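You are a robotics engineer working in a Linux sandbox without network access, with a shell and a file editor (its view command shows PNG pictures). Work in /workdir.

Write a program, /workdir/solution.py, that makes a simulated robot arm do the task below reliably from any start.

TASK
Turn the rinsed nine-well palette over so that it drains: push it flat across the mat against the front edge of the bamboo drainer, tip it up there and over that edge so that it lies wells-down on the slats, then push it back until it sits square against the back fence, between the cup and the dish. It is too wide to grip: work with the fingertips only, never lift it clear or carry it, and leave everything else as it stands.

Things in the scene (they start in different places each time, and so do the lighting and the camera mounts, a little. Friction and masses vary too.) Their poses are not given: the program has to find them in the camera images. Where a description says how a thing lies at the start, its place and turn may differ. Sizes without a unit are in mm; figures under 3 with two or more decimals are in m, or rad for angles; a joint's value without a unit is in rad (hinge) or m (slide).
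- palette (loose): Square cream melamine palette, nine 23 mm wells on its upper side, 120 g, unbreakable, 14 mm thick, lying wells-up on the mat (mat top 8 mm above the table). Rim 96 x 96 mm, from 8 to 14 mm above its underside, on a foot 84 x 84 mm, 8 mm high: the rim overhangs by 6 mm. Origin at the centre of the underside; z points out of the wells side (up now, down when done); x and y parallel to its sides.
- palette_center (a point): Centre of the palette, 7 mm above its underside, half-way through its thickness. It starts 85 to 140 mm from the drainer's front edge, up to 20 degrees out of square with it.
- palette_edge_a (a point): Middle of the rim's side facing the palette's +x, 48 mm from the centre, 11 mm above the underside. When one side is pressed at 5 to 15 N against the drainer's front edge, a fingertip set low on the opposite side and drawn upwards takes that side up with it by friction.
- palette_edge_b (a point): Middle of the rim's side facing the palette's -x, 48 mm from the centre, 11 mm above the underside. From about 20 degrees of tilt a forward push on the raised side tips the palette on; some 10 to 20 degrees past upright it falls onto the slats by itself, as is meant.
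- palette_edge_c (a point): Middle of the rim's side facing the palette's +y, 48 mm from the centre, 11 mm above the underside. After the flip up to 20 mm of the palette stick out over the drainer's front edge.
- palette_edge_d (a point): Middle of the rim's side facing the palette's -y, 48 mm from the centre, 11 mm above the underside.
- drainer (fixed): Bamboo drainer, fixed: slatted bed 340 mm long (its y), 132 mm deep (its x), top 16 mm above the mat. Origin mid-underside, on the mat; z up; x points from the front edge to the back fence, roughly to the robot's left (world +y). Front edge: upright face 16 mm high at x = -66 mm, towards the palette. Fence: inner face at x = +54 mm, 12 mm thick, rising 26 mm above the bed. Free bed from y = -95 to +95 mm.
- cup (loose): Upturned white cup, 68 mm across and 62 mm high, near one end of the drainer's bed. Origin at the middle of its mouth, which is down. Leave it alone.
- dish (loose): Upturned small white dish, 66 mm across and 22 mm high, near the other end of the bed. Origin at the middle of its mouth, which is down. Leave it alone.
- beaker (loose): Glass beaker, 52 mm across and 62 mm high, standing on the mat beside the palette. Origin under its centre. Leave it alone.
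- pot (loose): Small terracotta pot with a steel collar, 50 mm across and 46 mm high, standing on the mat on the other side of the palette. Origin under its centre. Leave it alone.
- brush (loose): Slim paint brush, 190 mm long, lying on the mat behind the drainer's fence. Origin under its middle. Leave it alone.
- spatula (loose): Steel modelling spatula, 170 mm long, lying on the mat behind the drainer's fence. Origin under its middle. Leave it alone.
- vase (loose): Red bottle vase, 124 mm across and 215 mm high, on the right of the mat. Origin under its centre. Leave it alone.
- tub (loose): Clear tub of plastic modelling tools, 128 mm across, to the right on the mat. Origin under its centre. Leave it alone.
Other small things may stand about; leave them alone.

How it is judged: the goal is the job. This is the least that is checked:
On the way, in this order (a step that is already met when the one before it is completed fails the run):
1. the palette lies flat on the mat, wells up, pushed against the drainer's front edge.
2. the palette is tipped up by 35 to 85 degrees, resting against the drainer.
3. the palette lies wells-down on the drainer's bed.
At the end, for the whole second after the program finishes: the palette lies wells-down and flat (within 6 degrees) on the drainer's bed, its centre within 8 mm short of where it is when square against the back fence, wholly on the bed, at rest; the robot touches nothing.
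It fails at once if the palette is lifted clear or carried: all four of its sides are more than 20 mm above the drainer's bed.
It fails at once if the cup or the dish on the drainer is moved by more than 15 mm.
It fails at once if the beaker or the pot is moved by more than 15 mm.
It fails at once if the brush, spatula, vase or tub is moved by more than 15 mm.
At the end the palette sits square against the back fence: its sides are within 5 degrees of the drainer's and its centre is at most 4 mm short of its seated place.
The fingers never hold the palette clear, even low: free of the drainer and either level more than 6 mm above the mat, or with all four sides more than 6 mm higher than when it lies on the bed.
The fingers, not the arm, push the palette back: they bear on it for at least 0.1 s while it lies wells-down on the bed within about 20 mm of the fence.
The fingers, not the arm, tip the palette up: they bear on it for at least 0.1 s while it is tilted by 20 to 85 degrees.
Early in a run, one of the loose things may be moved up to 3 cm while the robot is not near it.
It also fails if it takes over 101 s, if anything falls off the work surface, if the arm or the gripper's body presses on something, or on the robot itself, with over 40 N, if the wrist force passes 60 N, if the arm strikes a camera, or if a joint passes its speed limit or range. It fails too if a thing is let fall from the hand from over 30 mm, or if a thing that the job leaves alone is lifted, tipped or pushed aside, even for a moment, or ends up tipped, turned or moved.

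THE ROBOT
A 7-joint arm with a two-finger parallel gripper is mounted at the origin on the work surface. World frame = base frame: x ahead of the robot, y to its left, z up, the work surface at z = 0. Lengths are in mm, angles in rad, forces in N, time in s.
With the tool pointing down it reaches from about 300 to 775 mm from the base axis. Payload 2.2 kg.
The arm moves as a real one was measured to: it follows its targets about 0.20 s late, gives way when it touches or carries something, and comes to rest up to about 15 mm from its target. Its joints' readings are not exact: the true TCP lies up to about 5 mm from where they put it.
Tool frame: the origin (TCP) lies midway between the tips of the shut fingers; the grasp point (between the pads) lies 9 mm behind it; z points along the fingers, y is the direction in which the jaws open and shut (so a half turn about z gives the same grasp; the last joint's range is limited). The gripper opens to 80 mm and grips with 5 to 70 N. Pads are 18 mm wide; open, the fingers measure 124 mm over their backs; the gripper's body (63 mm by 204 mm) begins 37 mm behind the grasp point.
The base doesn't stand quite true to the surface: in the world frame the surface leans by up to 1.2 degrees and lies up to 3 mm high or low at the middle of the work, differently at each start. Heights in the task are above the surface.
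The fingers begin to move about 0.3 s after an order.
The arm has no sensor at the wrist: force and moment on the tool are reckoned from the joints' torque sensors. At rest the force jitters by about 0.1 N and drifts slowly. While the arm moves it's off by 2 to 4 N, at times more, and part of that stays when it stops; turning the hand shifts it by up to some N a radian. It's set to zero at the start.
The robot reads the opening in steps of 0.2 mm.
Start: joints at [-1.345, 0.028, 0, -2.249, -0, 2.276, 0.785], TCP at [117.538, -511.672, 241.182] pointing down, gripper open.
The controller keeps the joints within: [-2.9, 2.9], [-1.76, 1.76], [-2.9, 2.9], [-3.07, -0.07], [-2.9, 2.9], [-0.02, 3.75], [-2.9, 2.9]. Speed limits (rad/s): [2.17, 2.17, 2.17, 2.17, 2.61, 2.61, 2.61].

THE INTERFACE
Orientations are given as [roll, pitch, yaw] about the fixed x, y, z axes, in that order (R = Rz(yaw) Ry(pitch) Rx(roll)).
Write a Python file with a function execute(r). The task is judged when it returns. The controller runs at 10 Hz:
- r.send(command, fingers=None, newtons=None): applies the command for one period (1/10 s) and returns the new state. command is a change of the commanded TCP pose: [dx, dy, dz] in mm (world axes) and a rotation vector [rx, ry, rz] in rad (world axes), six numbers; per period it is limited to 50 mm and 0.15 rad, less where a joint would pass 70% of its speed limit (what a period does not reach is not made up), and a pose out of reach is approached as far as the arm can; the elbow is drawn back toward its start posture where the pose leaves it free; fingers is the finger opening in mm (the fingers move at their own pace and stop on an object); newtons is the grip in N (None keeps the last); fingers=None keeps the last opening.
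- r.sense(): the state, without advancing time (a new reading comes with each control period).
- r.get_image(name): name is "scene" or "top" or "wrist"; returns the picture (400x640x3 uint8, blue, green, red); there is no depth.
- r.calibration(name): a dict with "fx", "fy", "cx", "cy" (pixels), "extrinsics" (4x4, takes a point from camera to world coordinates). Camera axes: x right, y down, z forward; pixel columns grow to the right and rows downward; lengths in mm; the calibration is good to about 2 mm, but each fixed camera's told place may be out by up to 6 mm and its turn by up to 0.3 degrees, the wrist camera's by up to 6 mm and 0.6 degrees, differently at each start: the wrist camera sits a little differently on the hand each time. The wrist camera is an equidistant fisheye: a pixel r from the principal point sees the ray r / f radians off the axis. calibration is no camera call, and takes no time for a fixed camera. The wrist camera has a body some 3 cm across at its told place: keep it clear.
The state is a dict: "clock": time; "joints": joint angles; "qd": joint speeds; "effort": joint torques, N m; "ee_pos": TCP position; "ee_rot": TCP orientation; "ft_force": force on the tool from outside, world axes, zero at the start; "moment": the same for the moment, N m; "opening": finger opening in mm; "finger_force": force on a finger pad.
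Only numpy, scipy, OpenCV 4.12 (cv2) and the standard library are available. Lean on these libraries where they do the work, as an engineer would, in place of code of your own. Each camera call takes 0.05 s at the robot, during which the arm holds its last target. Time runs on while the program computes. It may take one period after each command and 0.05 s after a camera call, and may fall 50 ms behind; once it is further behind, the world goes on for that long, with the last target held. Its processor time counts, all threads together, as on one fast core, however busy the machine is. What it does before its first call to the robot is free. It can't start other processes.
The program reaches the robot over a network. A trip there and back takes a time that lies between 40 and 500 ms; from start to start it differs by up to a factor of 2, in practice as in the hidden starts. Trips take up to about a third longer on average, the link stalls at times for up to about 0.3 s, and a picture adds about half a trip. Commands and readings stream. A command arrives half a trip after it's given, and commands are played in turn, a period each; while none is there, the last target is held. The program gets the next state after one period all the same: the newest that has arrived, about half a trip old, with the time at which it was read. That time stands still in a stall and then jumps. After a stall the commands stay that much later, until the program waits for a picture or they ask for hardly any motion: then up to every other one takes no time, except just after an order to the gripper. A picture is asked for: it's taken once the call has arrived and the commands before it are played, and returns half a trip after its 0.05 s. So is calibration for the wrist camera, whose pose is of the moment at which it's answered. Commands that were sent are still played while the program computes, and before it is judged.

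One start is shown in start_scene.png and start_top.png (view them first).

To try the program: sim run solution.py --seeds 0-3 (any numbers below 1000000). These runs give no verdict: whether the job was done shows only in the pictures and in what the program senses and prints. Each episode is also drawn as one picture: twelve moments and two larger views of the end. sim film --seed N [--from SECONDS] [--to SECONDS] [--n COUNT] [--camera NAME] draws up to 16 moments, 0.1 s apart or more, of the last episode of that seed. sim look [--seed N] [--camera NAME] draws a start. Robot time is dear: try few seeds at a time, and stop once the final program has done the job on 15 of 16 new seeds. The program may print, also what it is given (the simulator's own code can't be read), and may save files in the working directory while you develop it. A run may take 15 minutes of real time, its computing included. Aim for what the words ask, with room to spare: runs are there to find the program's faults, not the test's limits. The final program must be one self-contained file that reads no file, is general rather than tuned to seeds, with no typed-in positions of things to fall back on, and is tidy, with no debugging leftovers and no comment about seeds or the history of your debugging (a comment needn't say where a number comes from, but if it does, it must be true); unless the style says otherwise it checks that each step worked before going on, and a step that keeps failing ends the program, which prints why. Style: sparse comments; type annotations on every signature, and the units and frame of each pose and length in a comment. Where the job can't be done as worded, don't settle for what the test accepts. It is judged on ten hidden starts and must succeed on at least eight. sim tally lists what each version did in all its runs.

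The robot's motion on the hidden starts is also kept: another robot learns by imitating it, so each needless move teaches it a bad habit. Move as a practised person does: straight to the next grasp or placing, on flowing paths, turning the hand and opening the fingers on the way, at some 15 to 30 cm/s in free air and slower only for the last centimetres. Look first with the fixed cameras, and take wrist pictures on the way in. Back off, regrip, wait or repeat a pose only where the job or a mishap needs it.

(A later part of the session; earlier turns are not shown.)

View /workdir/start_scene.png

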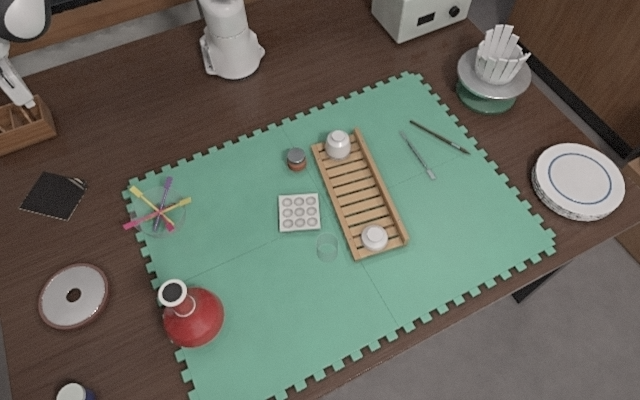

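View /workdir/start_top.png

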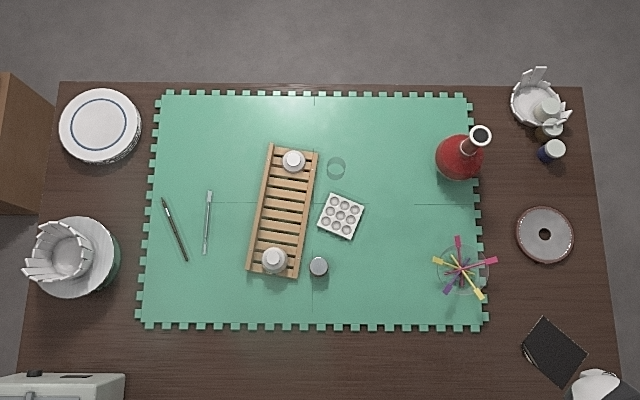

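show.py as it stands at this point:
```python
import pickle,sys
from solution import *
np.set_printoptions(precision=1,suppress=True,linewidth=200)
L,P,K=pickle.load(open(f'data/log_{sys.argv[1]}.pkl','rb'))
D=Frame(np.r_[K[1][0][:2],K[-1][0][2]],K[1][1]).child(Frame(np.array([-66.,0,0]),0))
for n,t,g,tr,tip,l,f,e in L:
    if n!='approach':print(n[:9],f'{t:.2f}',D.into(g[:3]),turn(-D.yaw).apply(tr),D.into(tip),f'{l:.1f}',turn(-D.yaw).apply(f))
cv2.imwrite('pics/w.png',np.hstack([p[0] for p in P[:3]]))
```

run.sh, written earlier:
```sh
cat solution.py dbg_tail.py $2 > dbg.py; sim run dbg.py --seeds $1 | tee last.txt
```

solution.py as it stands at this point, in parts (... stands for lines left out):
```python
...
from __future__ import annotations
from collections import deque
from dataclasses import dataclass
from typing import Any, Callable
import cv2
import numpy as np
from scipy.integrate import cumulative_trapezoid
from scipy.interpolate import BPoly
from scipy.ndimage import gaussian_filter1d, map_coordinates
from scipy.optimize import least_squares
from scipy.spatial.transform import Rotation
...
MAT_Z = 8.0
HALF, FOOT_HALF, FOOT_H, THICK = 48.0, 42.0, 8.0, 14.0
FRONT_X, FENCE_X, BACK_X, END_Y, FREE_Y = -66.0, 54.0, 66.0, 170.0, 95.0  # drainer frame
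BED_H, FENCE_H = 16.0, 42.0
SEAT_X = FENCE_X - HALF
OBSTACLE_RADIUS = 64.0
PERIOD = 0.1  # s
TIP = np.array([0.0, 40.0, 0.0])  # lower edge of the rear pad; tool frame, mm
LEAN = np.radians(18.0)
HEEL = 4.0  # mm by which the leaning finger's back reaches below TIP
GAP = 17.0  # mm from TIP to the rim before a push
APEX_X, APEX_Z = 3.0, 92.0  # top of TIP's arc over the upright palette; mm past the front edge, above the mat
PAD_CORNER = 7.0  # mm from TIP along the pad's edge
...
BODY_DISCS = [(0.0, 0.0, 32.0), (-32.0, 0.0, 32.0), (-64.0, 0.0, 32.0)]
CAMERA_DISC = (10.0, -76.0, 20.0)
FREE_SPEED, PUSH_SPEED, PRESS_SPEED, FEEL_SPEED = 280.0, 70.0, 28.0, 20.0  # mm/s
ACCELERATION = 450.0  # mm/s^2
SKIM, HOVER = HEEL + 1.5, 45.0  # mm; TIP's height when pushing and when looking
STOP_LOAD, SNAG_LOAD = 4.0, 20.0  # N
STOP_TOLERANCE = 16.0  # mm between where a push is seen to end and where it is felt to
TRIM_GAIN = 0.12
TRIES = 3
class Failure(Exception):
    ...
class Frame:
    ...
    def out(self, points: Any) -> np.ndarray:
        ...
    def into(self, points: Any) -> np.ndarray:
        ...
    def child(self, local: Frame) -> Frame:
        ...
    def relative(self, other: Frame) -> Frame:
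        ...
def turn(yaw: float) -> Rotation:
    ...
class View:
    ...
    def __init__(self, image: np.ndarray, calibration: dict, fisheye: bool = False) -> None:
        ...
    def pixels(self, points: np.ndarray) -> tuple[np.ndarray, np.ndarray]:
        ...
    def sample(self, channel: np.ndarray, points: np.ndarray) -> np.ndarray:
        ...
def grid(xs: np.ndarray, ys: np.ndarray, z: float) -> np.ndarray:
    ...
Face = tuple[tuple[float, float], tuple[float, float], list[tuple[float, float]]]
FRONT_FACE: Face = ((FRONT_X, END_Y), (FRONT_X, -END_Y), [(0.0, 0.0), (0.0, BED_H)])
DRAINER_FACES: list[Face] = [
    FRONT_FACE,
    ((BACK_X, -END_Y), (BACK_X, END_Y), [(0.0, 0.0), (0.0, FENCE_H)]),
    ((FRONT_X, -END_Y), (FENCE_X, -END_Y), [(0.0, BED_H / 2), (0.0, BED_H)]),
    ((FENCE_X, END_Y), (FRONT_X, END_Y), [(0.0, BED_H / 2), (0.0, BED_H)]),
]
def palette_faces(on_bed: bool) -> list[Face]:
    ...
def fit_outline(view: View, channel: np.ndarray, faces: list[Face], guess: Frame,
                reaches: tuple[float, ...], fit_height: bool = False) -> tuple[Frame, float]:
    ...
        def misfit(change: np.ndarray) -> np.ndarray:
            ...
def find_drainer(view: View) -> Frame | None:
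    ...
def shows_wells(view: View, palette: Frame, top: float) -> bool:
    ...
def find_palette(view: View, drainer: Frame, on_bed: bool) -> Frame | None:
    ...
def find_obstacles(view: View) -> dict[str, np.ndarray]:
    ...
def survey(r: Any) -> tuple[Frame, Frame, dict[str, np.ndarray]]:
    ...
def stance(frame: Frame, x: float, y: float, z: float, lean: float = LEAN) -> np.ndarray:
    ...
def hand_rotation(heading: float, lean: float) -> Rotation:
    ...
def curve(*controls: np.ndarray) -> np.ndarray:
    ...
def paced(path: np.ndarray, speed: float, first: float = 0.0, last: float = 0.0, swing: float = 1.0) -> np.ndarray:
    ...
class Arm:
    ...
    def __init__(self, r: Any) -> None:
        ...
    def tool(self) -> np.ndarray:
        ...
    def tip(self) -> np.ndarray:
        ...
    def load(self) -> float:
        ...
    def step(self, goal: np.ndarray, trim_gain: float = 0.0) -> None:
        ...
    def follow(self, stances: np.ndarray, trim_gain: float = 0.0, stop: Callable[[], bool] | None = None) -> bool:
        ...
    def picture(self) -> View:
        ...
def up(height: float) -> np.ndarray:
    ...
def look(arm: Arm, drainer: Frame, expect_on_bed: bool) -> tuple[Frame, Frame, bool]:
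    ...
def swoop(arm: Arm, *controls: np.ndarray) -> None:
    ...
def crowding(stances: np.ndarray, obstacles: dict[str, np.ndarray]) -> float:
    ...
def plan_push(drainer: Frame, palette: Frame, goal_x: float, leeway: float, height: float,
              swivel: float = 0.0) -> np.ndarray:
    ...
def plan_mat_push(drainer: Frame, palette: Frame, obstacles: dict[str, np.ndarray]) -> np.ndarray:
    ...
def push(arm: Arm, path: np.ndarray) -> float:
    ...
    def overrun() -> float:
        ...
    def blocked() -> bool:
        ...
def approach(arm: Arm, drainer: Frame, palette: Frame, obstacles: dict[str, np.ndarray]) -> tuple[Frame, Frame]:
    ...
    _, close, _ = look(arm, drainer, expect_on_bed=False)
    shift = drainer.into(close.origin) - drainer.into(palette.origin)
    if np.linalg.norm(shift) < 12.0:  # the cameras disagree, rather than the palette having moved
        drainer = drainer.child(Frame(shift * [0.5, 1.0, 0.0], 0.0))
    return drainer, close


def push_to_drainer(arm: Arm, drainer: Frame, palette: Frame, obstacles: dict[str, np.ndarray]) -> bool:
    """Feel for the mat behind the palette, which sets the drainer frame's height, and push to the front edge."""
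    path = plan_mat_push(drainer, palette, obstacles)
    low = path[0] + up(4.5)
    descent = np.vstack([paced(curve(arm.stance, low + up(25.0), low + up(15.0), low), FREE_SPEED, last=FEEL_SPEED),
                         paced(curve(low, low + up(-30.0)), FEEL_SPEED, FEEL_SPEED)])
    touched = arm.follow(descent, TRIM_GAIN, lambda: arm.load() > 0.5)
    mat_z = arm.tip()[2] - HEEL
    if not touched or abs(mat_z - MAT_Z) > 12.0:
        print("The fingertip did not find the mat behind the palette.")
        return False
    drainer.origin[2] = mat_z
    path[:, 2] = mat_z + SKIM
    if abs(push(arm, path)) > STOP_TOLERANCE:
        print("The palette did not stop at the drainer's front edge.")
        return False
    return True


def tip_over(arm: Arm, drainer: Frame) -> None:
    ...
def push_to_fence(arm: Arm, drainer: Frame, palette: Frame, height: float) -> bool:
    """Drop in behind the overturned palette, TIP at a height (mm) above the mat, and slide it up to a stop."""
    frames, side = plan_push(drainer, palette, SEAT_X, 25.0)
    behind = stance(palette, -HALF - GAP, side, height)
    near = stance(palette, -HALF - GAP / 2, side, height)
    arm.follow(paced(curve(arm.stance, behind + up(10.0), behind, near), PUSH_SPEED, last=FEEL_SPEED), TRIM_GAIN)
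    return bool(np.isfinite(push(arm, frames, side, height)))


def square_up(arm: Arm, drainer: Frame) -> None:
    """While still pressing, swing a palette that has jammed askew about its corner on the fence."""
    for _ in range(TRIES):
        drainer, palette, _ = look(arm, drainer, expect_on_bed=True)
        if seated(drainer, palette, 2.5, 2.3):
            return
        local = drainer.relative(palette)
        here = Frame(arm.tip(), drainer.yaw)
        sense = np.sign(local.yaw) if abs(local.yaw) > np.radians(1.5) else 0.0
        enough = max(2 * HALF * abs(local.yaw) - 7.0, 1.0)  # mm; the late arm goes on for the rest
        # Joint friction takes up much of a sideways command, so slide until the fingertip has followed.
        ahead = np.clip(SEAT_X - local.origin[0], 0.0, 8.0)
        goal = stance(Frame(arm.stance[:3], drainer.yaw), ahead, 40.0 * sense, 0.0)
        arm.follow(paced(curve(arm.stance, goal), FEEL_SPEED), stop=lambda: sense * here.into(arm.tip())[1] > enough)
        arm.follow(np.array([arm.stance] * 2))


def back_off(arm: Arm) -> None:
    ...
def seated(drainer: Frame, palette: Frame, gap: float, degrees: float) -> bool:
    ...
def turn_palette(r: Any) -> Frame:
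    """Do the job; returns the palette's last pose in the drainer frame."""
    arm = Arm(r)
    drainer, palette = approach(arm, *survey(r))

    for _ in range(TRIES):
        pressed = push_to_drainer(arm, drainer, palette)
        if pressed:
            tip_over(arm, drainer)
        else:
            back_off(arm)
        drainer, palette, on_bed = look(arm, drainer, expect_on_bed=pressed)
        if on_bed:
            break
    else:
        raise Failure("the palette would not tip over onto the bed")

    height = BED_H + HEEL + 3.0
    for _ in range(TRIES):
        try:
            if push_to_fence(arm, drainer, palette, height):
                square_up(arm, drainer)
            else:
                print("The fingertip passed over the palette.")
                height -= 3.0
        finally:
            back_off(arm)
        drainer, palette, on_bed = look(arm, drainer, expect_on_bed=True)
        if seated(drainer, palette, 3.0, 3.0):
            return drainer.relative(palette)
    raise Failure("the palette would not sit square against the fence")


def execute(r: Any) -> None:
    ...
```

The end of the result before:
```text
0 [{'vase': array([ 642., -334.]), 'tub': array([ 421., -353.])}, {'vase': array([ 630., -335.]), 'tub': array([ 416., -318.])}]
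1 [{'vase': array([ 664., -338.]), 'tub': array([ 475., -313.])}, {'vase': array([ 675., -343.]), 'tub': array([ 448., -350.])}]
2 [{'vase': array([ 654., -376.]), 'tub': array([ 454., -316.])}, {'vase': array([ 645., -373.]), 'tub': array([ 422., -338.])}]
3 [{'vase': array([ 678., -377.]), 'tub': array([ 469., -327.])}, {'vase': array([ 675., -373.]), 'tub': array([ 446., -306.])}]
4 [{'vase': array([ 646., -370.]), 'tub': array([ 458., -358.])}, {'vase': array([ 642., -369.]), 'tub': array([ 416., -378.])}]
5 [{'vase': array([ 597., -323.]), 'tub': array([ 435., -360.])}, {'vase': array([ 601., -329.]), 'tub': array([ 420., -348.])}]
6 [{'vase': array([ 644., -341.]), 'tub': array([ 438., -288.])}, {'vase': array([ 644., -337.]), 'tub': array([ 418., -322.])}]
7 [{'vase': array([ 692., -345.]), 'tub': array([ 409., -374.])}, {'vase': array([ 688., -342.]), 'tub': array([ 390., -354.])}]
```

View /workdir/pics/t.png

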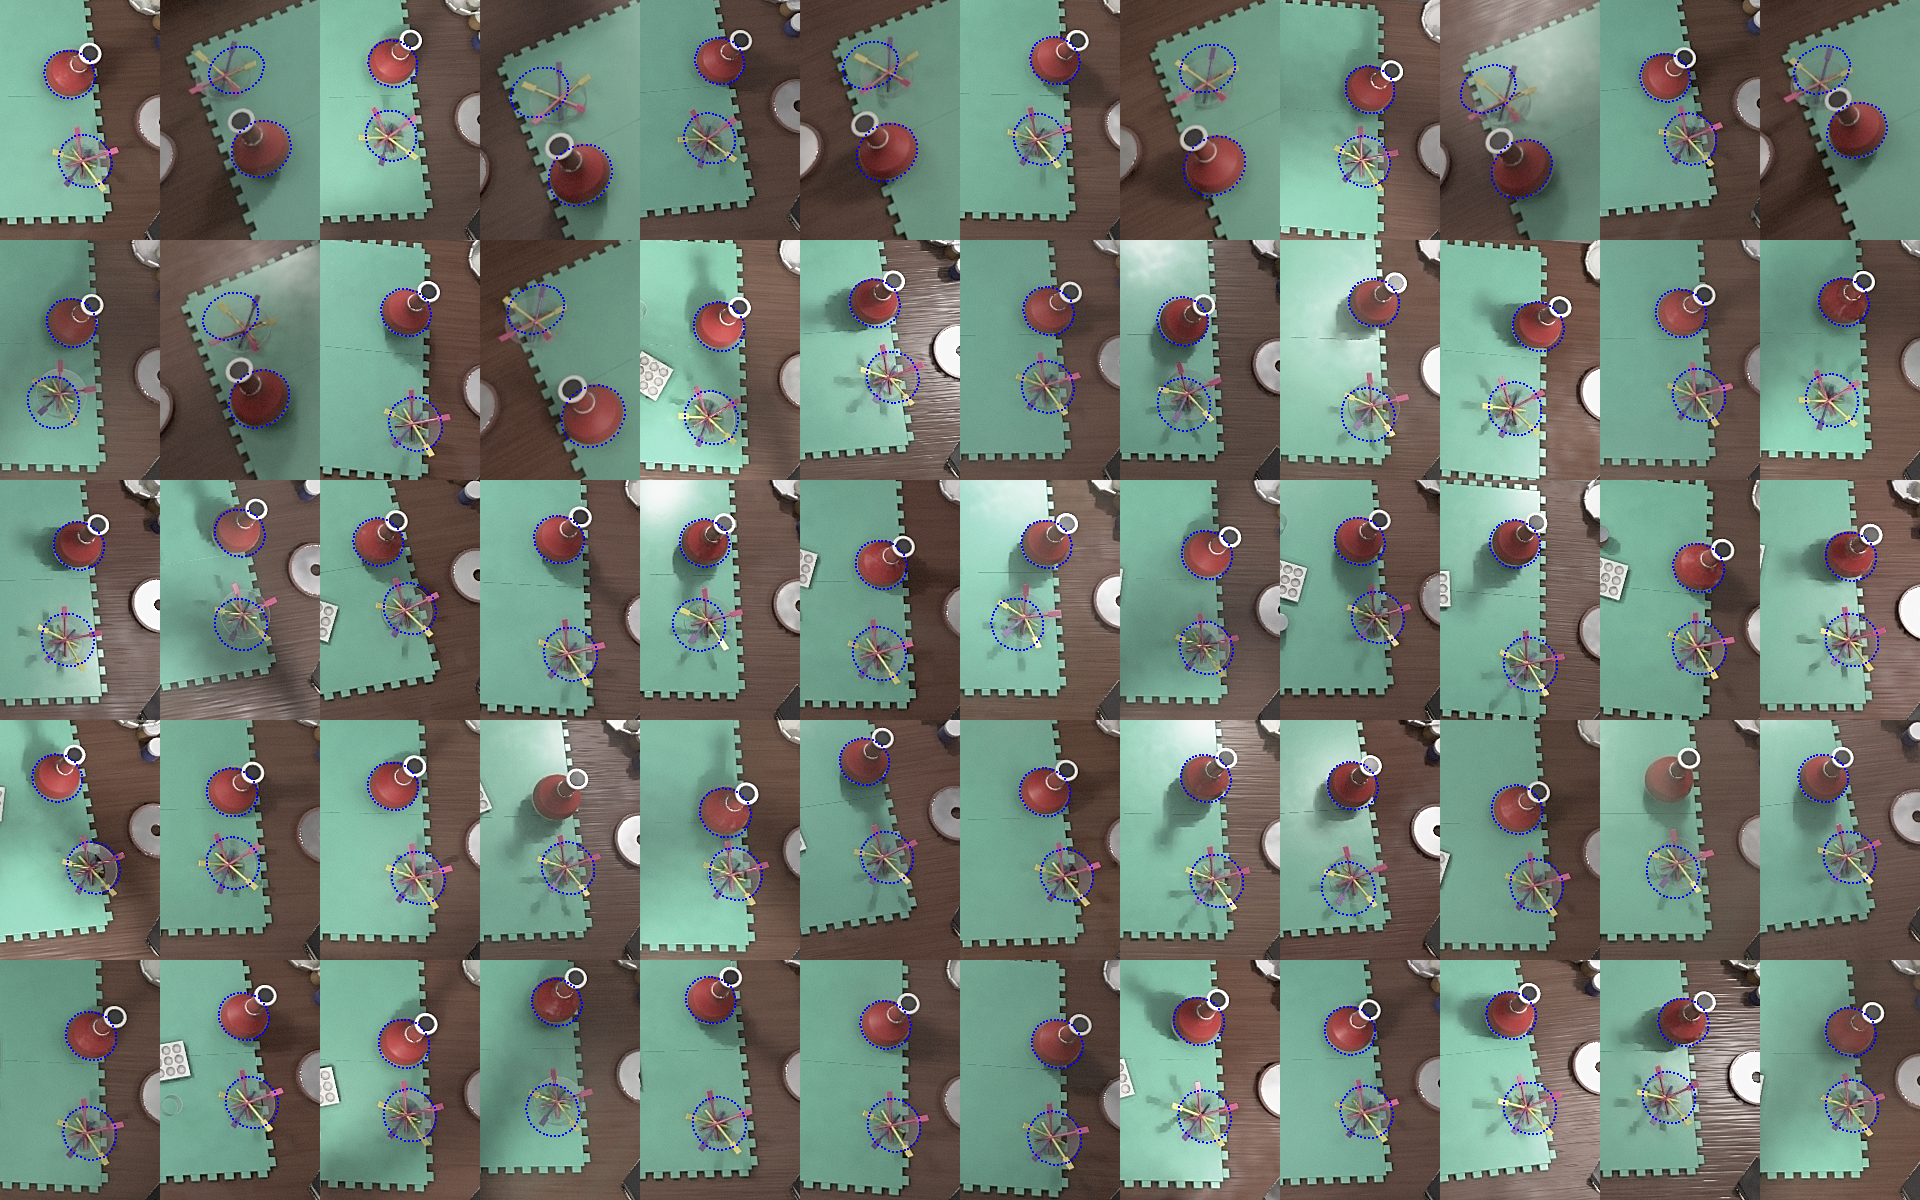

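```bash
cd /workdir; python3 - <<'E'
s=open('solution.py').read()
def rep(a,b):
    global s
    assert a in s,a
    s=s.replace(a,b)
def between(a,b,t):
    global s
    i=s.index(a);j=s.index(b,i);s=s[:i]+t+s[j:]
between("    frames, side = plan_push(drainer, palette, SEAT_X","def square_up",'''    path = plan_push(drainer, palette, SEAT_X, 25.0, height)
    behind, near = path[0], (path[0] + path[1]) / 2
    arm.follow(paced(curve(arm.stance, behind + up(10.0), behind, near), PUSH_SPEED, last=FEEL_SPEED), TRIM_GAIN)
    return bool(np.isfinite(push(arm, np.vstack([near, path[1:]]))))


''')
rep("        if seated(drainer, palette, 2.5, 2.3):\n","        slipped_over = palette.into(arm.tip())[0] > 8.0 - FOOT_HALF\n        if slipped_over or seated(drainer, palette, 2.5, 2.3):\n")
rep('''    height = BED_H + HEEL + 3.0
    for _ in range(TRIES):
''','''    for attempt in range(TRIES):
        height = BED_H + 8.0 - 2.0 * attempt  # mm above the mat; lower each time, in case the tip passed over
''')
rep('''            else:
                print("The fingertip passed over the palette.")
                height -= 3.0
''','')
open('solution.py','w').write(s)
E
cat >> dbg_tail.py <<'E'
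_pm=plan_mat_push
def plan_mat_push(d,p,o):
    q=_pm(d,p,o);print(f"swivel {np.degrees(q[0,3]-p.yaw):.0f} gap {28-crowding(q,o):.0f} unswivelled {28-crowding(plan_push(d,p,FRONT_X-HALF,12.,SKIM),o):.0f}",list(o));return q
_e2=execute
def execute(r):
    _e2(r)
    print('max unexplained force',{n:round(max(np.linalg.norm(l[6])-1.3*l[5] for l in _L if l[0]==n).item(),1) for n in('swoop','push_to_drainer','push')})
E
bash run.sh 11,24,31,34
```

```text
seed 11: stopped at 0.96 s: the program stopped with an error, or used up its computing time (0.96 s, 0.06 s of it while the program computed)
  peaks (forces smoothed over 0.04 s; joint_speed as a share of its limit): {'wrist_N': 0.04, 'joint_speed': 0.0}
  printed:
    Traceback (most recent call last):
      File "/workdir/dbg.py", line 614, in execute
        try:_ex(r)
            ~~~^^^
      File "/workdir/dbg.py", line 585, in execute
        end = turn_palette(r)
      File "/workdir/dbg.py", line 556, in turn_palette
        drainer, palette = approach(arm, *survey(r))
                                          ~~~~~~^^^
      File "/workdir/dbg.py", line 611, in survey
        o=_sv(r);print('survey',_f(*o));_K.append((o[0].origin.copy(),o[0].yaw));return o
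                                ~~^^^^
    TypeError: _f() takes 2 positional arguments but 3 were given
    
    During handling of the above exception, another exception occurred:
    
    Traceback (most recent call last):
      File "/workdir/dbg.py", line 622, in execute
        _e2(r)
        ~~~^^^
      File "/workdir/dbg.py", line 616, in execute
        n=f"{_K[0][0][0]:.0f}_{_K[0][0][1]:.0f}";print('log',n);pickle.dump((_L,_P,_K),open(f'data/log_{n}.pkl','wb'))
             ~~^^^
    IndexError: list index out of range
seed 24: stopped at 0.57 s: the program stopped with an error, or used up its computing time (0.57 s)
  peaks (forces smoothed over 0.04 s; joint_speed as a share of its limit): {'wrist_N': 0.04, 'joint_speed': 0.0}
  printed:
    Traceback (most recent call last):
      File "/workdir/dbg.py", line 614, in execute
        try:_ex(r)
            ~~~^^^
      File "/workdir/dbg.py", line 585, in execute
        end = turn_palette(r)
      File "/workdir/dbg.py", line 556, in turn_palette
        drainer, palette = approach(arm, *survey(r))
                                          ~~~~~~^^^
      File "/workdir/dbg.py", line 611, in survey
        o=_sv(r);print('survey',_f(*o));_K.append((o[0].origin.copy(),o[0].yaw));return o
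                                ~~^^^^
    TypeError: _f() takes 2 positional arguments but 3 were given
    
    During handling of the above exception, another exception occurred:
    
    Traceback (most recent call last):
      File "/workdir/dbg.py", line 622, in execute
        _e2(r)
        ~~~^^^
      File "/workdir/dbg.py", line 616, in execute
        n=f"{_K[0][0][0]:.0f}_{_K[0][0][1]:.0f}";print('log',n);pickle.dump((_L,_P,_K),open(f'data/log_{n}.pkl','wb'))
             ~~^^^
    IndexError: list index out of range
seed 31: stopped at 0.66 s: the program stopped with an error, or used up its computing time (0.66 s)
  peaks (forces smoothed over 0.04 s; joint_speed as a share of its limit): {'wrist_N': 0.05, 'joint_speed': 0.0}
  printed:
    Traceback (most recent call last):
      File "/workdir/dbg.py", line 614, in execute
        try:_ex(r)
            ~~~^^^
      File "/workdir/dbg.py", line 585, in execute
        end = turn_palette(r)
      File "/workdir/dbg.py", line 556, in turn_palette
        drainer, palette = approach(arm, *survey(r))
                                          ~~~~~~^^^
      File "/workdir/dbg.py", line 611, in survey
        o=_sv(r);print('survey',_f(*o));_K.append((o[0].origin.copy(),o[0].yaw));return o
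                                ~~^^^^
    TypeError: _f() takes 2 positional arguments but 3 were given
    
    During handling of the above exception, another exception occurred:
    
    Traceback (most recent call last):
      File "/workdir/dbg.py", line 622, in execute
        _e2(r)
        ~~~^^^
      File "/workdir/dbg.py", line 616, in execute
        n=f"{_K[0][0][0]:.0f}_{_K[0][0][1]:.0f}";print('log',n);pickle.dump((_L,_P,_K),open(f'data/log_{n}.pkl','wb'))
             ~~^^^
    IndexError: list index out of range
seed 34: stopped at 0.67 s: the program stopped with an error, or used up its computing time (0.67 s, 0.06 s of it while the program computed)
  peaks (forces smoothed over 0.04 s; joint_speed as a share of its limit): {'wrist_N': 0.08, 'joint_speed': 0.0}
  printed:
    Traceback (most recent call last):
      File "/workdir/dbg.py", line 614, in execute
        try:_ex(r)
            ~~~^^^
      File "/workdir/dbg.py", line 585, in execute
        end = turn_palette(r)
      File "/workdir/dbg.py", line 556, in turn_palette
        drainer, palette = approach(arm, *survey(r))
                                          ~~~~~~^^^
      File "/workdir/dbg.py", line 611, in survey
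        o=_sv(r);print('survey',_f(*o));_K.append((o[0].origin.copy(),o[0].yaw));return o
                                ~~^^^^
    TypeError: _f() takes 2 positional arguments but 3 were given
    
    During handling of the above exception, another exception occurred:
    
    Traceback (most recent call last):
      File "/workdir/dbg.py", line 622, in execute
        _e2(r)
        ~~~^^^
      File "/workdir/dbg.py", line 616, in execute
        n=f"{_K[0][0][0]:.0f}_{_K[0][0][1]:.0f}";print('log',n);pickle.dump((_L,_P,_K),open(f'data/log_{n}.pkl','wb'))
             ~~^^^
    IndexError: list index out of range
4 run
```

```bash
cd /workdir; sed -i "s/print('survey',_f(\*o))/print('survey',_f(*o[:2]))/" dbg_tail.py; bash run.sh 11,24,31,34
```

```text
seed 11: stopped at 4.58 s: the program stopped with an error, or used up its computing time (4.58 s)
  peaks (forces smoothed over 0.04 s; joint_speed as a share of its limit): {'wrist_N': 1.04, 'joint_speed': 0.29}
  printed:
    Traceback (most recent call last):
      File "/workdir/dbg.py", line 622, in execute
        _e2(r)
        ~~~^^^
      File "/workdir/dbg.py", line 614, in execute
        try:_ex(r)
            ~~~^^^
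      File "/workdir/dbg.py", line 585, in execute
        end = turn_palette(r)
      File "/workdir/dbg.py", line 559, in turn_palette
        pressed = push_to_drainer(arm, drainer, palette)
    TypeError: push_to_drainer() missing 1 required positional argument: 'obstacles'
    survey D [568.6  20.3   8. ] 76.9 rel [-197.2   21.9] -15.1
    swivel 70 gap 14 unswivelled -40 ['vase', 'tub']
    look t=4.5 n=1 D [568.6  20.3   8. ] 76.9 rel [-197.8   15.6] -15.1 False
    log 569_20
seed 24: stopped at 4.40 s: the program stopped with an error, or used up its computing time (4.4 s)
  peaks (forces smoothed over 0.04 s; joint_speed as a share of its limit): {'wrist_N': 1.54, 'joint_speed': 0.35}
  printed:
    Traceback (most recent call last):
      File "/workdir/dbg.py", line 622, in execute
        _e2(r)
        ~~~^^^
      File "/workdir/dbg.py", line 614, in execute
        try:_ex(r)
            ~~~^^^
      File "/workdir/dbg.py", line 585, in execute
        end = turn_palette(r)
      File "/workdir/dbg.py", line 559, in turn_palette
        pressed = push_to_drainer(arm, drainer, palette)
    TypeError: push_to_drainer() missing 1 required positional argument: 'obstacles'
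    survey D [632.7  55.7   8. ] 90.5 rel [-171.6    3.2] -16.8
    swivel -30 gap 15 unswivelled -6 ['vase', 'tub']
    look t=4.3 n=1 D [632.7  55.7   8. ] 90.5 rel [-177.1  -10. ] -16.1 False
    log 633_56
seed 31: stopped at 4.44 s: the program stopped with an error, or used up its computing time (4.44 s)
  peaks (forces smoothed over 0.04 s; joint_speed as a share of its limit): {'wrist_N': 1.4, 'joint_speed': 0.33}
  printed:
    Traceback (most recent call last):
      File "/workdir/dbg.py", line 622, in execute
        _e2(r)
        ~~~^^^
      File "/workdir/dbg.py", line 614, in execute
        try:_ex(r)
            ~~~^^^
      File "/workdir/dbg.py", line 585, in execute
        end = turn_palette(r)
      File "/workdir/dbg.py", line 559, in turn_palette
        pressed = push_to_drainer(arm, drainer, palette)
    TypeError: push_to_drainer() missing 1 required positional argument: 'obstacles'
    survey D [620.1  33.3   8. ] 89.5 rel [-168.7  -23.8] -13.5
    swivel -20 gap 6 unswivelled -7 ['vase', 'tub']
    look t=4.4 n=1 D [620.1  33.3   8. ] 89.5 rel [-173.6  -25.2] -13.0 False
    log 620_33
seed 34: stopped at 4.68 s: the program stopped with an error, or used up its computing time (4.68 s)
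  peaks (forces smoothed over 0.04 s; joint_speed as a share of its limit): {'wrist_N': 1.6, 'joint_speed': 0.38}
  printed:
    Traceback (most recent call last):
      File "/workdir/dbg.py", line 622, in execute
        _e2(r)
        ~~~^^^
      File "/workdir/dbg.py", line 614, in execute
        try:_ex(r)
            ~~~^^^
      File "/workdir/dbg.py", line 585, in execute
        end = turn_palette(r)
      File "/workdir/dbg.py", line 559, in turn_palette
        pressed = push_to_drainer(arm, drainer, palette)
    TypeError: push_to_drainer() missing 1 required positional argument: 'obstacles'
    survey D [645.4  50.5   8. ] 94.3 rel [-177.6   13.5] 16.2
    swivel 20 gap 28 unswivelled 21 ['vase', 'tub']
    look t=4.6 n=1 D [645.4  50.5   8. ] 94.3 rel [-175.9   11.5] 16.4 False
    log 645_50
seed 11 drawn, picture: /workdir/pics/film_33_11.png
seed 24 drawn, picture: /workdir/pics/film_33_24.png
seed 31 drawn, picture: /workdir/pics/film_33_31.png
seed 34 drawn, picture: /workdir/pics/film_33_34.png
4 run
```

```bash
cd /workdir; python3 - <<'E'
s=open('solution.py').read()
def rep(a,b):
    global s
    assert a in s,a
    s=s.replace(a,b)
def between(a,b,t):
    global s
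    i=s.index(a);j=s.index(b,i);s=s[:i]+t+s[j:]
rep("    drainer, palette = approach(arm, *survey(r))\n","    drainer, palette, obstacles = survey(r)\n    drainer, palette = approach(arm, drainer, palette, obstacles)\n")
rep("push_to_drainer(arm, drainer, palette)\n","push_to_drainer(arm, drainer, palette, obstacles)\n")
between("def plan_mat_push","def push(",'''def plan_mat_push(drainer: Frame, palette: Frame, obstacles: dict[str, np.ndarray],
                  hover: np.ndarray | None = None) -> np.ndarray:
    """Stances for the push to the front edge, with the hand swivelled only as far as the obstacles demand.

    If the hand is already at a hover stance, the way from there counts too.
    """
    plans = {degrees: plan_push(drainer, palette, FRONT_X - HALF, 12.0, SKIM, np.radians(degrees))
             for degrees in range(-70, 71, 10)}

    def cost(degrees: int) -> float:
        path = plans[degrees]
        if hover is not None:
            path = np.vstack([np.linspace(hover, path[0], 6)[1:], path])
        return crowding(path, obstacles) + 0.15 * abs(degrees)

    return plans[min(plans, key=cost)]


''')
rep("    path = plan_mat_push(drainer, palette, obstacles)\n","    path = plan_mat_push(drainer, palette, obstacles, arm.stance)\n")
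open('solution.py','w').write(s)
s=open('dbg_tail.py').read()
rep("def plan_mat_push(d,p,o):\n    q=_pm(d,p,o);","def plan_mat_push(d,p,o,h=None):\n    q=_pm(d,p,o,h);");rep("list(o));return q","{k:p.into([*v,0])[:2].round() for k,v in o.items()});return q")
open('dbg_tail.py','w').write(s)
E
bash run.sh 31
```

```text
seed 31: ran (19.01 s)
  peaks (forces smoothed over 0.04 s; joint_speed as a share of its limit): {'wrist_N': 10.32, 'joint_speed': 0.33}
  printed:
    survey D [620.1  33.3   8. ] 89.5 rel [-168.7  -23.8] -13.5
    swivel -20 gap 6 unswivelled -7 {'vase': array([-180.,  -83.]), 'tub': array([-284.,  142.])}
    look t=4.4 n=1 D [620.1  33.3   8. ] 89.5 rel [-173.6  -25.2] -13.0 False
    swivel -20 gap 1 unswivelled -13 {'vase': array([-176.,  -79.]), 'tub': array([-278.,  147.])}
    look t=12.2 n=2 D [621.5  31.6  15.7] 89.0 rel [-46.6 -18.2] 2.5 True
    look t=15.5 n=3 D [621.5  29.1  15.7] 88.6 rel [5.8 1.8] 5.5 True
    look t=16.4 n=4 D [621.5  28.8  15.7] 88.6 rel [8.  4.3] 0.5 True
    look t=17.6 n=5 D [621.4  28.1  15.7] 89.1 rel [6.7 4.2] 0.1 True
    The palette lies wells-down at the fence: -0.7 mm short, 0.1 degrees askew, 4 mm from the bed's middle.
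    log 620_33
    max unexplained force {'swoop': 2.8, 'push_to_drainer': 2.4, 'push': 2.8}
seed 31 drawn, picture: /workdir/pics/film_34_31.png
1 run
```

```bash
cd /workdir; bash run.sh 11,24,34; python3 show.py 620_33 | grep -v swoop | sed -n '1,42p;75,112p'; sim film --seed 31 --from 3.4 --to 7.4 --n 6 --camera scene
```

```text
seed 11: ran (19.7 s)
  peaks (forces smoothed over 0.04 s; joint_speed as a share of its limit): {'wrist_N': 12.5, 'joint_speed': 0.4}
  printed:
    survey D [568.6  20.3   8. ] 76.9 rel [-197.2   21.9] -15.1
    swivel 70 gap 14 unswivelled -40 {'vase': array([ -90., -198.]), 'tub': array([-182.,   20.])}
    look t=4.5 n=1 D [568.6  20.3   8. ] 76.9 rel [-197.8   15.6] -15.1 False
    swivel 70 gap 18 unswivelled -36 {'vase': array([ -91., -192.]), 'tub': array([-183.,   26.])}
    look t=13.5 n=2 D [576.   24.2   7. ] 77.2 rel [-48.2  26.7] -0.5 True
    look t=17.0 n=3 D [575.7  22.8   7. ] 76.5 rel [ 6.2 22.7] 0.2 True
    look t=18.3 n=4 D [575.6  22.6   7. ] 77.0 rel [ 6.3 20.5] 0.2 True
    The palette lies wells-down at the fence: -0.3 mm short, 0.2 degrees askew, 20 mm from the bed's middle.
    log 569_20
    max unexplained force {'swoop': 4.0, 'push_to_drainer': 3.2, 'push': 3.2}
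seed 24: ran (18.32 s)
  peaks (forces smoothed over 0.04 s; joint_speed as a share of its limit): {'wrist_N': 10.56, 'joint_speed': 0.35}
  printed:
    survey D [632.7  55.7   8. ] 90.5 rel [-171.6    3.2] -16.8
    swivel -30 gap 15 unswivelled -6 {'vase': array([-203.,  -54.]), 'tub': array([-255.,  168.])}
    look t=4.3 n=1 D [632.7  55.7   8. ] 90.5 rel [-177.1  -10. ] -16.1 False
    swivel -40 gap 8 unswivelled -18 {'vase': array([-202.,  -37.]), 'tub': array([-251.,  186.])}
    look t=12.7 n=2 D [632.6  60.1  13.7] 90.8 rel [-45.6  21.6] 10.6 True
    look t=15.8 n=3 D [632.6  59.1  13.7] 90.0 rel [ 5.6 36.5] 0.6 True
    look t=17.0 n=4 D [632.6  57.7  13.7] 90.7 rel [ 6.5 36.4] 0.8 True
    The palette lies wells-down at the fence: -0.5 mm short, 0.8 degrees askew, 36 mm from the bed's middle.
    log 633_56
    max unexplained force {'swoop': 4.2, 'push_to_drainer': 3.2, 'push': 3.4}
seed 34: ran (18.04 s)
  peaks (forces smoothed over 0.04 s; joint_speed as a share of its limit): {'wrist_N': 8.47, 'joint_speed': 0.38}
  printed:
    survey D [645.4  50.5   8. ] 94.3 rel [-177.6   13.5] 16.2
    swivel 20 gap 28 unswivelled 21 {'vase': array([-206.,   99.]), 'tub': array([-154.,  270.])}
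    look t=4.6 n=1 D [645.4  50.5   8. ] 94.3 rel [-175.9   11.5] 16.4 False
    swivel 10 gap 27 unswivelled 24 {'vase': array([-207.,  102.]), 'tub': array([-154.,  273.])}
    look t=12.8 n=2 D [646.9  57.6   7.2] 94.2 rel [-48.7  17.8] 0.8 True
    look t=15.6 n=3 D [647.1  55.9   7.2] 94.5 rel [ 4.4 13.7] 2.2 True
    look t=16.7 n=4 D [647.2  54.6   7.2] 94.8 rel [ 4.5 12.5] 2.2 True
    The palette lies wells-down at the fence: 1.5 mm short, 2.2 degrees askew, 13 mm from the bed's middle.
    log 645_50
    max unexplained force {'swoop': 3.3, 'push_to_drainer': 2.2, 'push': 2.4}
seed 11 drawn, picture: /workdir/pics/film_37_11.png
seed 24 drawn, picture: /workdir/pics/film_37_24.png
seed 34 drawn, picture: /workdir/pics/film_37_34.png
3 run
push_to_d 4.47 [-172.9  -25.    35.8] [-0.5 -1.  -0. ] [-167.4  -16.6   38.4] 0.0 [-0.8  1.2  0.8]
push_to_d 4.58 [-174.7  -25.8   31. ] [-1.1 -2.  -0. ] [-167.2  -17.    38.3] 0.0 [-0.8  1.8  0.7]
push_to_d 4.67 [-176.4  -26.5   22.7] [-1.7 -2.9 -0. ] [-167.5  -17.4   38.6] 0.0 [-0.7  1.6  0.5]
push_to_d 4.78 [-177.   -26.7   12.6] [-2.3 -3.8 -0. ] [-168.6  -18.    38.4] 0.0 [0.1 1.8 0.5]
push_to_d 4.88 [-177.1  -26.8    5.8] [-2.7 -4.6 -0. ] [-170.4  -18.8   36.3] 0.0 [0.6 1.6 1.2]
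push_to_d 4.97 [-177.1  -26.8    2.3] [-2.9 -5.4  0.1] [-172.4  -19.4   31.1] 0.0 [0.9 1.5 1.6]
push_to_d 5.08 [-177.1  -26.8    0.4] [-3.1 -6.1  0.3] [-174.2  -19.9   23. ] 0.0 [ 0.3  0.6 -1. ]
push_to_d 5.17 [-177.1  -26.8   -1.5] [-3.3 -6.9  0.4] [-175.3  -20.5   13.9] 0.0 [-1.2  2.1  0.5]
push_to_d 5.28 [-177.1  -26.8   -3.4] [-3.5 -7.6  0.5] [-175.6  -21.4    6.6] 0.0 [-1.8  1.3  0.2]
push_to_d 5.38 [-177.1  -26.8   -5.3] [-3.7 -8.3  0.5] [-175.8  -22.7    2.3] 0.0 [-0.7  0.9  0.8]
push_to_d 5.47 [-177.1  -26.8   -7.2] [-3.9 -8.8  0.5] [-176.   -24.     0.6] 5.8 [0.4 6.  6.6]
push 5.57 [-173.1  -27.7    2.1] [-3.9 -8.8  0.5] [-176.3  -24.8    0.9] 0.6 [-0.6  2.5  1.8]
push 5.67 [-166.4  -29.2    2.1] [-4.  -9.   0.5] [-176.6  -25.7    0.6] 6.2 [1.2 6.6 6.7]
push 5.78 [-160.   -30.9    2.1] [-4.  -9.   0.5] [-176.5  -26.     0.6] 3.2 [-0.1  4.7  3.7]
push 5.88 [-155.4  -33.     2.1] [-4.  -9.   0.5] [-175.7  -27.7    1.8] 0.0 [-1.   1.5  0.4]
push 5.97 [-150.8  -35.     2.1] [-3.7 -9.   0.4] [-171.7  -30.3    2.8] 0.0 [0.1 1.8 0.4]
push 6.06 [-146.   -36.8    2.1] [-3.7 -8.7  0.3] [-166.5  -32.2    3.1] 0.0 [-0.2  1.2 -1.2]
push 6.16 [-141.2  -38.5    2.1] [-3.6 -8.4  0.2] [-159.7  -34.8    3.3] 0.0 [-0.   1.6 -0.7]
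push 6.28 [-136.2  -40.     2.1] [-3.4 -8.   0. ] [-153.2  -37.7    3.4] 0.8 [-0.7  1.5 -0.4]
push 6.38 [-131.2  -41.3    2.1] [-3.2 -7.6 -0.1] [-149.4  -39.2    3.5] 0.8 [-0.6  1.3 -0. ]
push 6.47 [-126.   -42.5    2.1] [-3.1 -7.2 -0.3] [-145.9  -40.3    3.6] 0.8 [-0.8  1.8 -0.5]
push 6.58 [-120.7  -43.5    2.1] [-3.  -6.9 -0.4] [-141.8  -41.4    3.6] 0.9 [-1.   0.9 -0.5]
push 6.67 [-115.2  -44.2    2.1] [-2.8 -6.5 -0.6] [-137.3  -42.6    3.6] 0.9 [-1.6  1.3  0.1]
push 6.78 [-109.4  -44.7    2.1] [-2.7 -6.2 -0.8] [-132.3  -43.7    3.6] 0.9 [-1.6  1.3 -0.1]
push 6.88 [-103.3  -44.7    2.1] [-2.7 -5.9 -1. ] [-126.8  -44.6    3.5] 0.9 [-3.5  1.2  0.7]
push 6.97 [-98.5 -44.    2.1] [-2.6 -5.6 -1.1] [-121.7  -45.3    3.3] 0.9 [-2.   1.3  0.2]
push 7.08 [-95.8 -44.    2.4] [-2.6 -5.4 -1.3] [-115.4  -45.9    3. ] 0.9 [-1.2  0.9  0.5]
push 7.17 [-93.1 -44.    2.6] [-2.5 -5.2 -1.4] [-110.   -46.2    2.6] 0.9 [-1.2  1.   0.1]
push 7.26 [-90.4 -44.    2.9] [-2.5 -5.  -1.4] [-105.1  -46.6    2.2] 0.9 [-1.8 -0.1  0.8]
push 7.38 [-87.7 -44.    3.1] [-2.5 -4.8 -1.4] [-100.4  -47.5    2. ] 1.2 [-2.3  1.6  2. ]
push 7.47 [-85.  -44.    3.3] [-2.5 -4.4 -1.4] [-97.6 -48.2   2.1] 1.3 [-2.4  2.   1.7]
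push 7.57 [-82.3 -44.    3.6] [-2.5 -3.9 -1.4] [-96.1 -48.4   2. ] 3.6 [-4.5  1.8  2.2]
push 7.67 [-79.6 -44.    3.8] [-2.5 -3.9 -1.4] [-96.1 -48.5   1.9] 4.2 [-4.4  1.3  2.9]
push 7.76 [-76.9 -44.    4.1] [-2.5 -3.9 -1.4] [-96.  -48.4   1.8] 5.1 [-5.6  1.1  3.9]
tip_over 7.88 [-76.6 -44.    3.8] [-2.5 -3.9 -1.4] [-95.9 -48.4   1.8] 5.3 [-6.7  1.6  3.5]
tip_over 7.97 [-77.1 -44.    8.4] [-2.5 -3.9 -1.4] [-95.7 -48.5   1.8] 5.8 [-7.4  1.7  3. ]
tip_over 8.07 [-77.5 -44.   13.8] [-2.5 -3.9 -1.4] [-95.7 -48.5   1.8] 6.0 [-7.1  2.1  2.8]
tip_over 8.18 [-77.6 -44.   19.2] [-2.5 -3.9 -1.4] [-95.7 -48.5   1.8] 5.9 [-6.9  2.   1.3]
tip_over 8.27 [-77.6 -44.   24.8] [-2.5 -3.9 -1.4] [-95.7 -48.6   2. ] 6.0 [-6.4  2.1 -0.6]
tip_over 8.38 [-76.7 -44.   30.2] [-2.5 -3.9 -1.4] [-95.7 -48.8   2.7] 5.8 [-6.5  2.9 -1.4]
tip_over 8.47 [-74.8 -44.   35.4] [-2.5 -3.9 -1.4] [-95.9 -49.3   5.3] 5.6 [-6.3  3.1 -1.5]
tip_over 8.57 [-72.3 -44.   40.4] [-2.5 -3.9 -1.4] [-96.  -50.1  10.2] 5.3 [-5.9  4.1 -0.9]
push 13.59 [ -2.2 -17.9  24. ] [ 1.1 -2.1  0. ] [-28.4 -26.2  20.8] 0.0 [-1.2  1.7  0.5]
push 13.69 [  4.4 -17.4  24. ] [ 1.  -1.5  0.4] [-22.  -26.4  19.8] 1.8 [-1.9  2.2  1.2]
push 13.80 [ 11. -17.  24.] [ 0.9 -0.7  0.9] [-19.  -27.1  19.7] 2.3 [-1.6  2.7  1.8]
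push 13.90 [ 17.6 -16.8  24. ] [0.8 0.2 1.4] [-17.2 -27.4  20. ] 2.6 [-2.3  2.4  1.3]
push 13.97 [ 22.2 -16.7  24. ] [0.8 0.2 1.4] [-14.5 -27.3  20.2] 1.4 [-1.8  1.7 -0.3]
push 14.10 [ 24.9 -16.8  24.2] [0.7 1.2 1.9] [ -6.5 -26.6  20.3] 1.8 [-2.5  1.4  0.4]
push 14.20 [ 27.6 -16.8  24.5] [0.7 2.2 2.3] [  1.3 -25.6  20.4] 1.6 [-1.4  1.5  2. ]
push 14.29 [ 30.3 -16.8  24.7] [0.6 3.1 2.8] [  8.4 -24.6  20.5] 1.4 [-1.   1.2  0.8]
push 14.40 [ 33.  -16.8  25. ] [0.5 4.  3.2] [ 15.4 -23.5  20.5] 1.2 [-0.1  1.3  0.6]
push 14.50 [ 35.7 -16.8  25.2] [0.5 4.8 3.6] [ 19.6 -22.6  20.7] 1.3 [-0.7  2.5  0.1]
push 14.59 [ 38.4 -16.9  25.4] [0.5 5.5 4. ] [ 21.8 -21.8  21.1] 0.8 [ 0.3  1.8 -0.2]
push 14.68 [ 41.1 -16.9  25.7] [0.5 6.1 4.3] [ 23.9 -20.7  21.1] 1.0 [ 0.4  0.7 -0.6]
push 14.79 [ 43.8 -16.9  25.9] [0.4 6.6 4.7] [ 26.2 -19.3  21.2] 3.5 [-2.   2.  -0.3]
push 14.90 [ 46.5 -16.9  26.2] [0.4 6.6 4.7] [ 26.6 -17.8  21.2] 2.5 [-2.9  1.4 -1.5]
push 15.00 [ 49.2 -17.   26.4] [0.4 6.6 4.7] [ 27.4 -16.3  21.1] 4.0 [-5.   2.4 -2.8]
push 15.10 [ 51.9 -17.   26.6] [0.4 6.6 4.7] [ 28.  -14.8  21.2] 4.9 [-6.5  2.4 -2.9]
square_up 15.60 [ 51.9 -15.5  26.6] [0.4 6.6 4.7] [ 30.1 -10.3  21.7] 8.5 [-9.1  4.8 -1.4]
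square_up 15.70 [ 52.  -13.5  26.6] [0.4 6.6 4.7] [ 30.2 -10.1  21.8] 8.6 [-9.4  5.  -1.5]
square_up 15.80 [ 52.  -11.6  26.6] [0.4 6.6 4.7] [30.3 -9.9 21.8] 8.3 [-9.2  4.8 -1.8]
square_up 15.89 [52.1 -9.6 26.6] [0.4 6.6 4.7] [30.4 -9.3 21.7] 8.2 [-9.5  4.8 -1.9]
square_up 16.00 [52.1 -7.7 26.6] [0.4 6.6 4.7] [30.9 -8.  21.4] 8.0 [-8.8  4.2 -1.9]
square_up 16.10 [52.1 -7.7 26.6] [0.4 6.6 4.7] [31.5 -6.5 21.3] 7.7 [-8.8  3.6 -2. ]
square_up 16.20 [52.1 -7.7 26.6] [0.4 6.6 4.7] [32.  -4.9 21.3] 7.7 [-8.5  3.8 -1.7]
back_off 16.56 [50.3 -7.5 26.4] [0.4 6.6 4.7] [32.2 -4.5 23.2] 7.9 [-8.5  2.7 -1.6]
back_off 16.64 [44.8 -7.  25.9] [0.4 6.6 4.7] [32.2 -4.5 23.2] 7.9 [-8.4  2.6 -1.7]
back_off 16.76 [35.7 -6.2 25.2] [0.4 6.6 4.7] [32.2 -4.5 23.2] 7.8 [-8.3  2.6 -1.6]
back_off 16.85 [23.  -5.1 26.4] [0.4 6.6 4.7] [32.2 -4.5 23.1] 7.3 [-8.   2.7 -1.4]
back_off 16.94 [14.4 -4.4 38.7] [0.4 6.6 4.7] [31.9 -4.5 23.1] 4.8 [-5.6  2.4 -1.8]
back_off 17.06 [12.1 -4.4 51.4] [0.4 6.6 4.7] [31.3 -4.3 23. ] 0.0 [-0.7  2.8 -1.7]
back_off 17.16 [11.  -4.3 60.5] [0.4 6.6 4.7] [28.2 -4.5 23.9] 0.0 [-0.5  3.8 -2.1]
back_off 17.26 [10.4 -4.3 66. ] [0.4 6.6 4.7] [21.1 -5.8 28.8] 0.0 [-0.6  3.2 -1.3]
back_off 17.36 [10.2 -4.3 67.8] [0.4 6.6 4.7] [14.1 -6.9 38.3] 0.0 [-0.6  1.4 -0.2]
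picture: /workdir/pics/part_3_31.png
```

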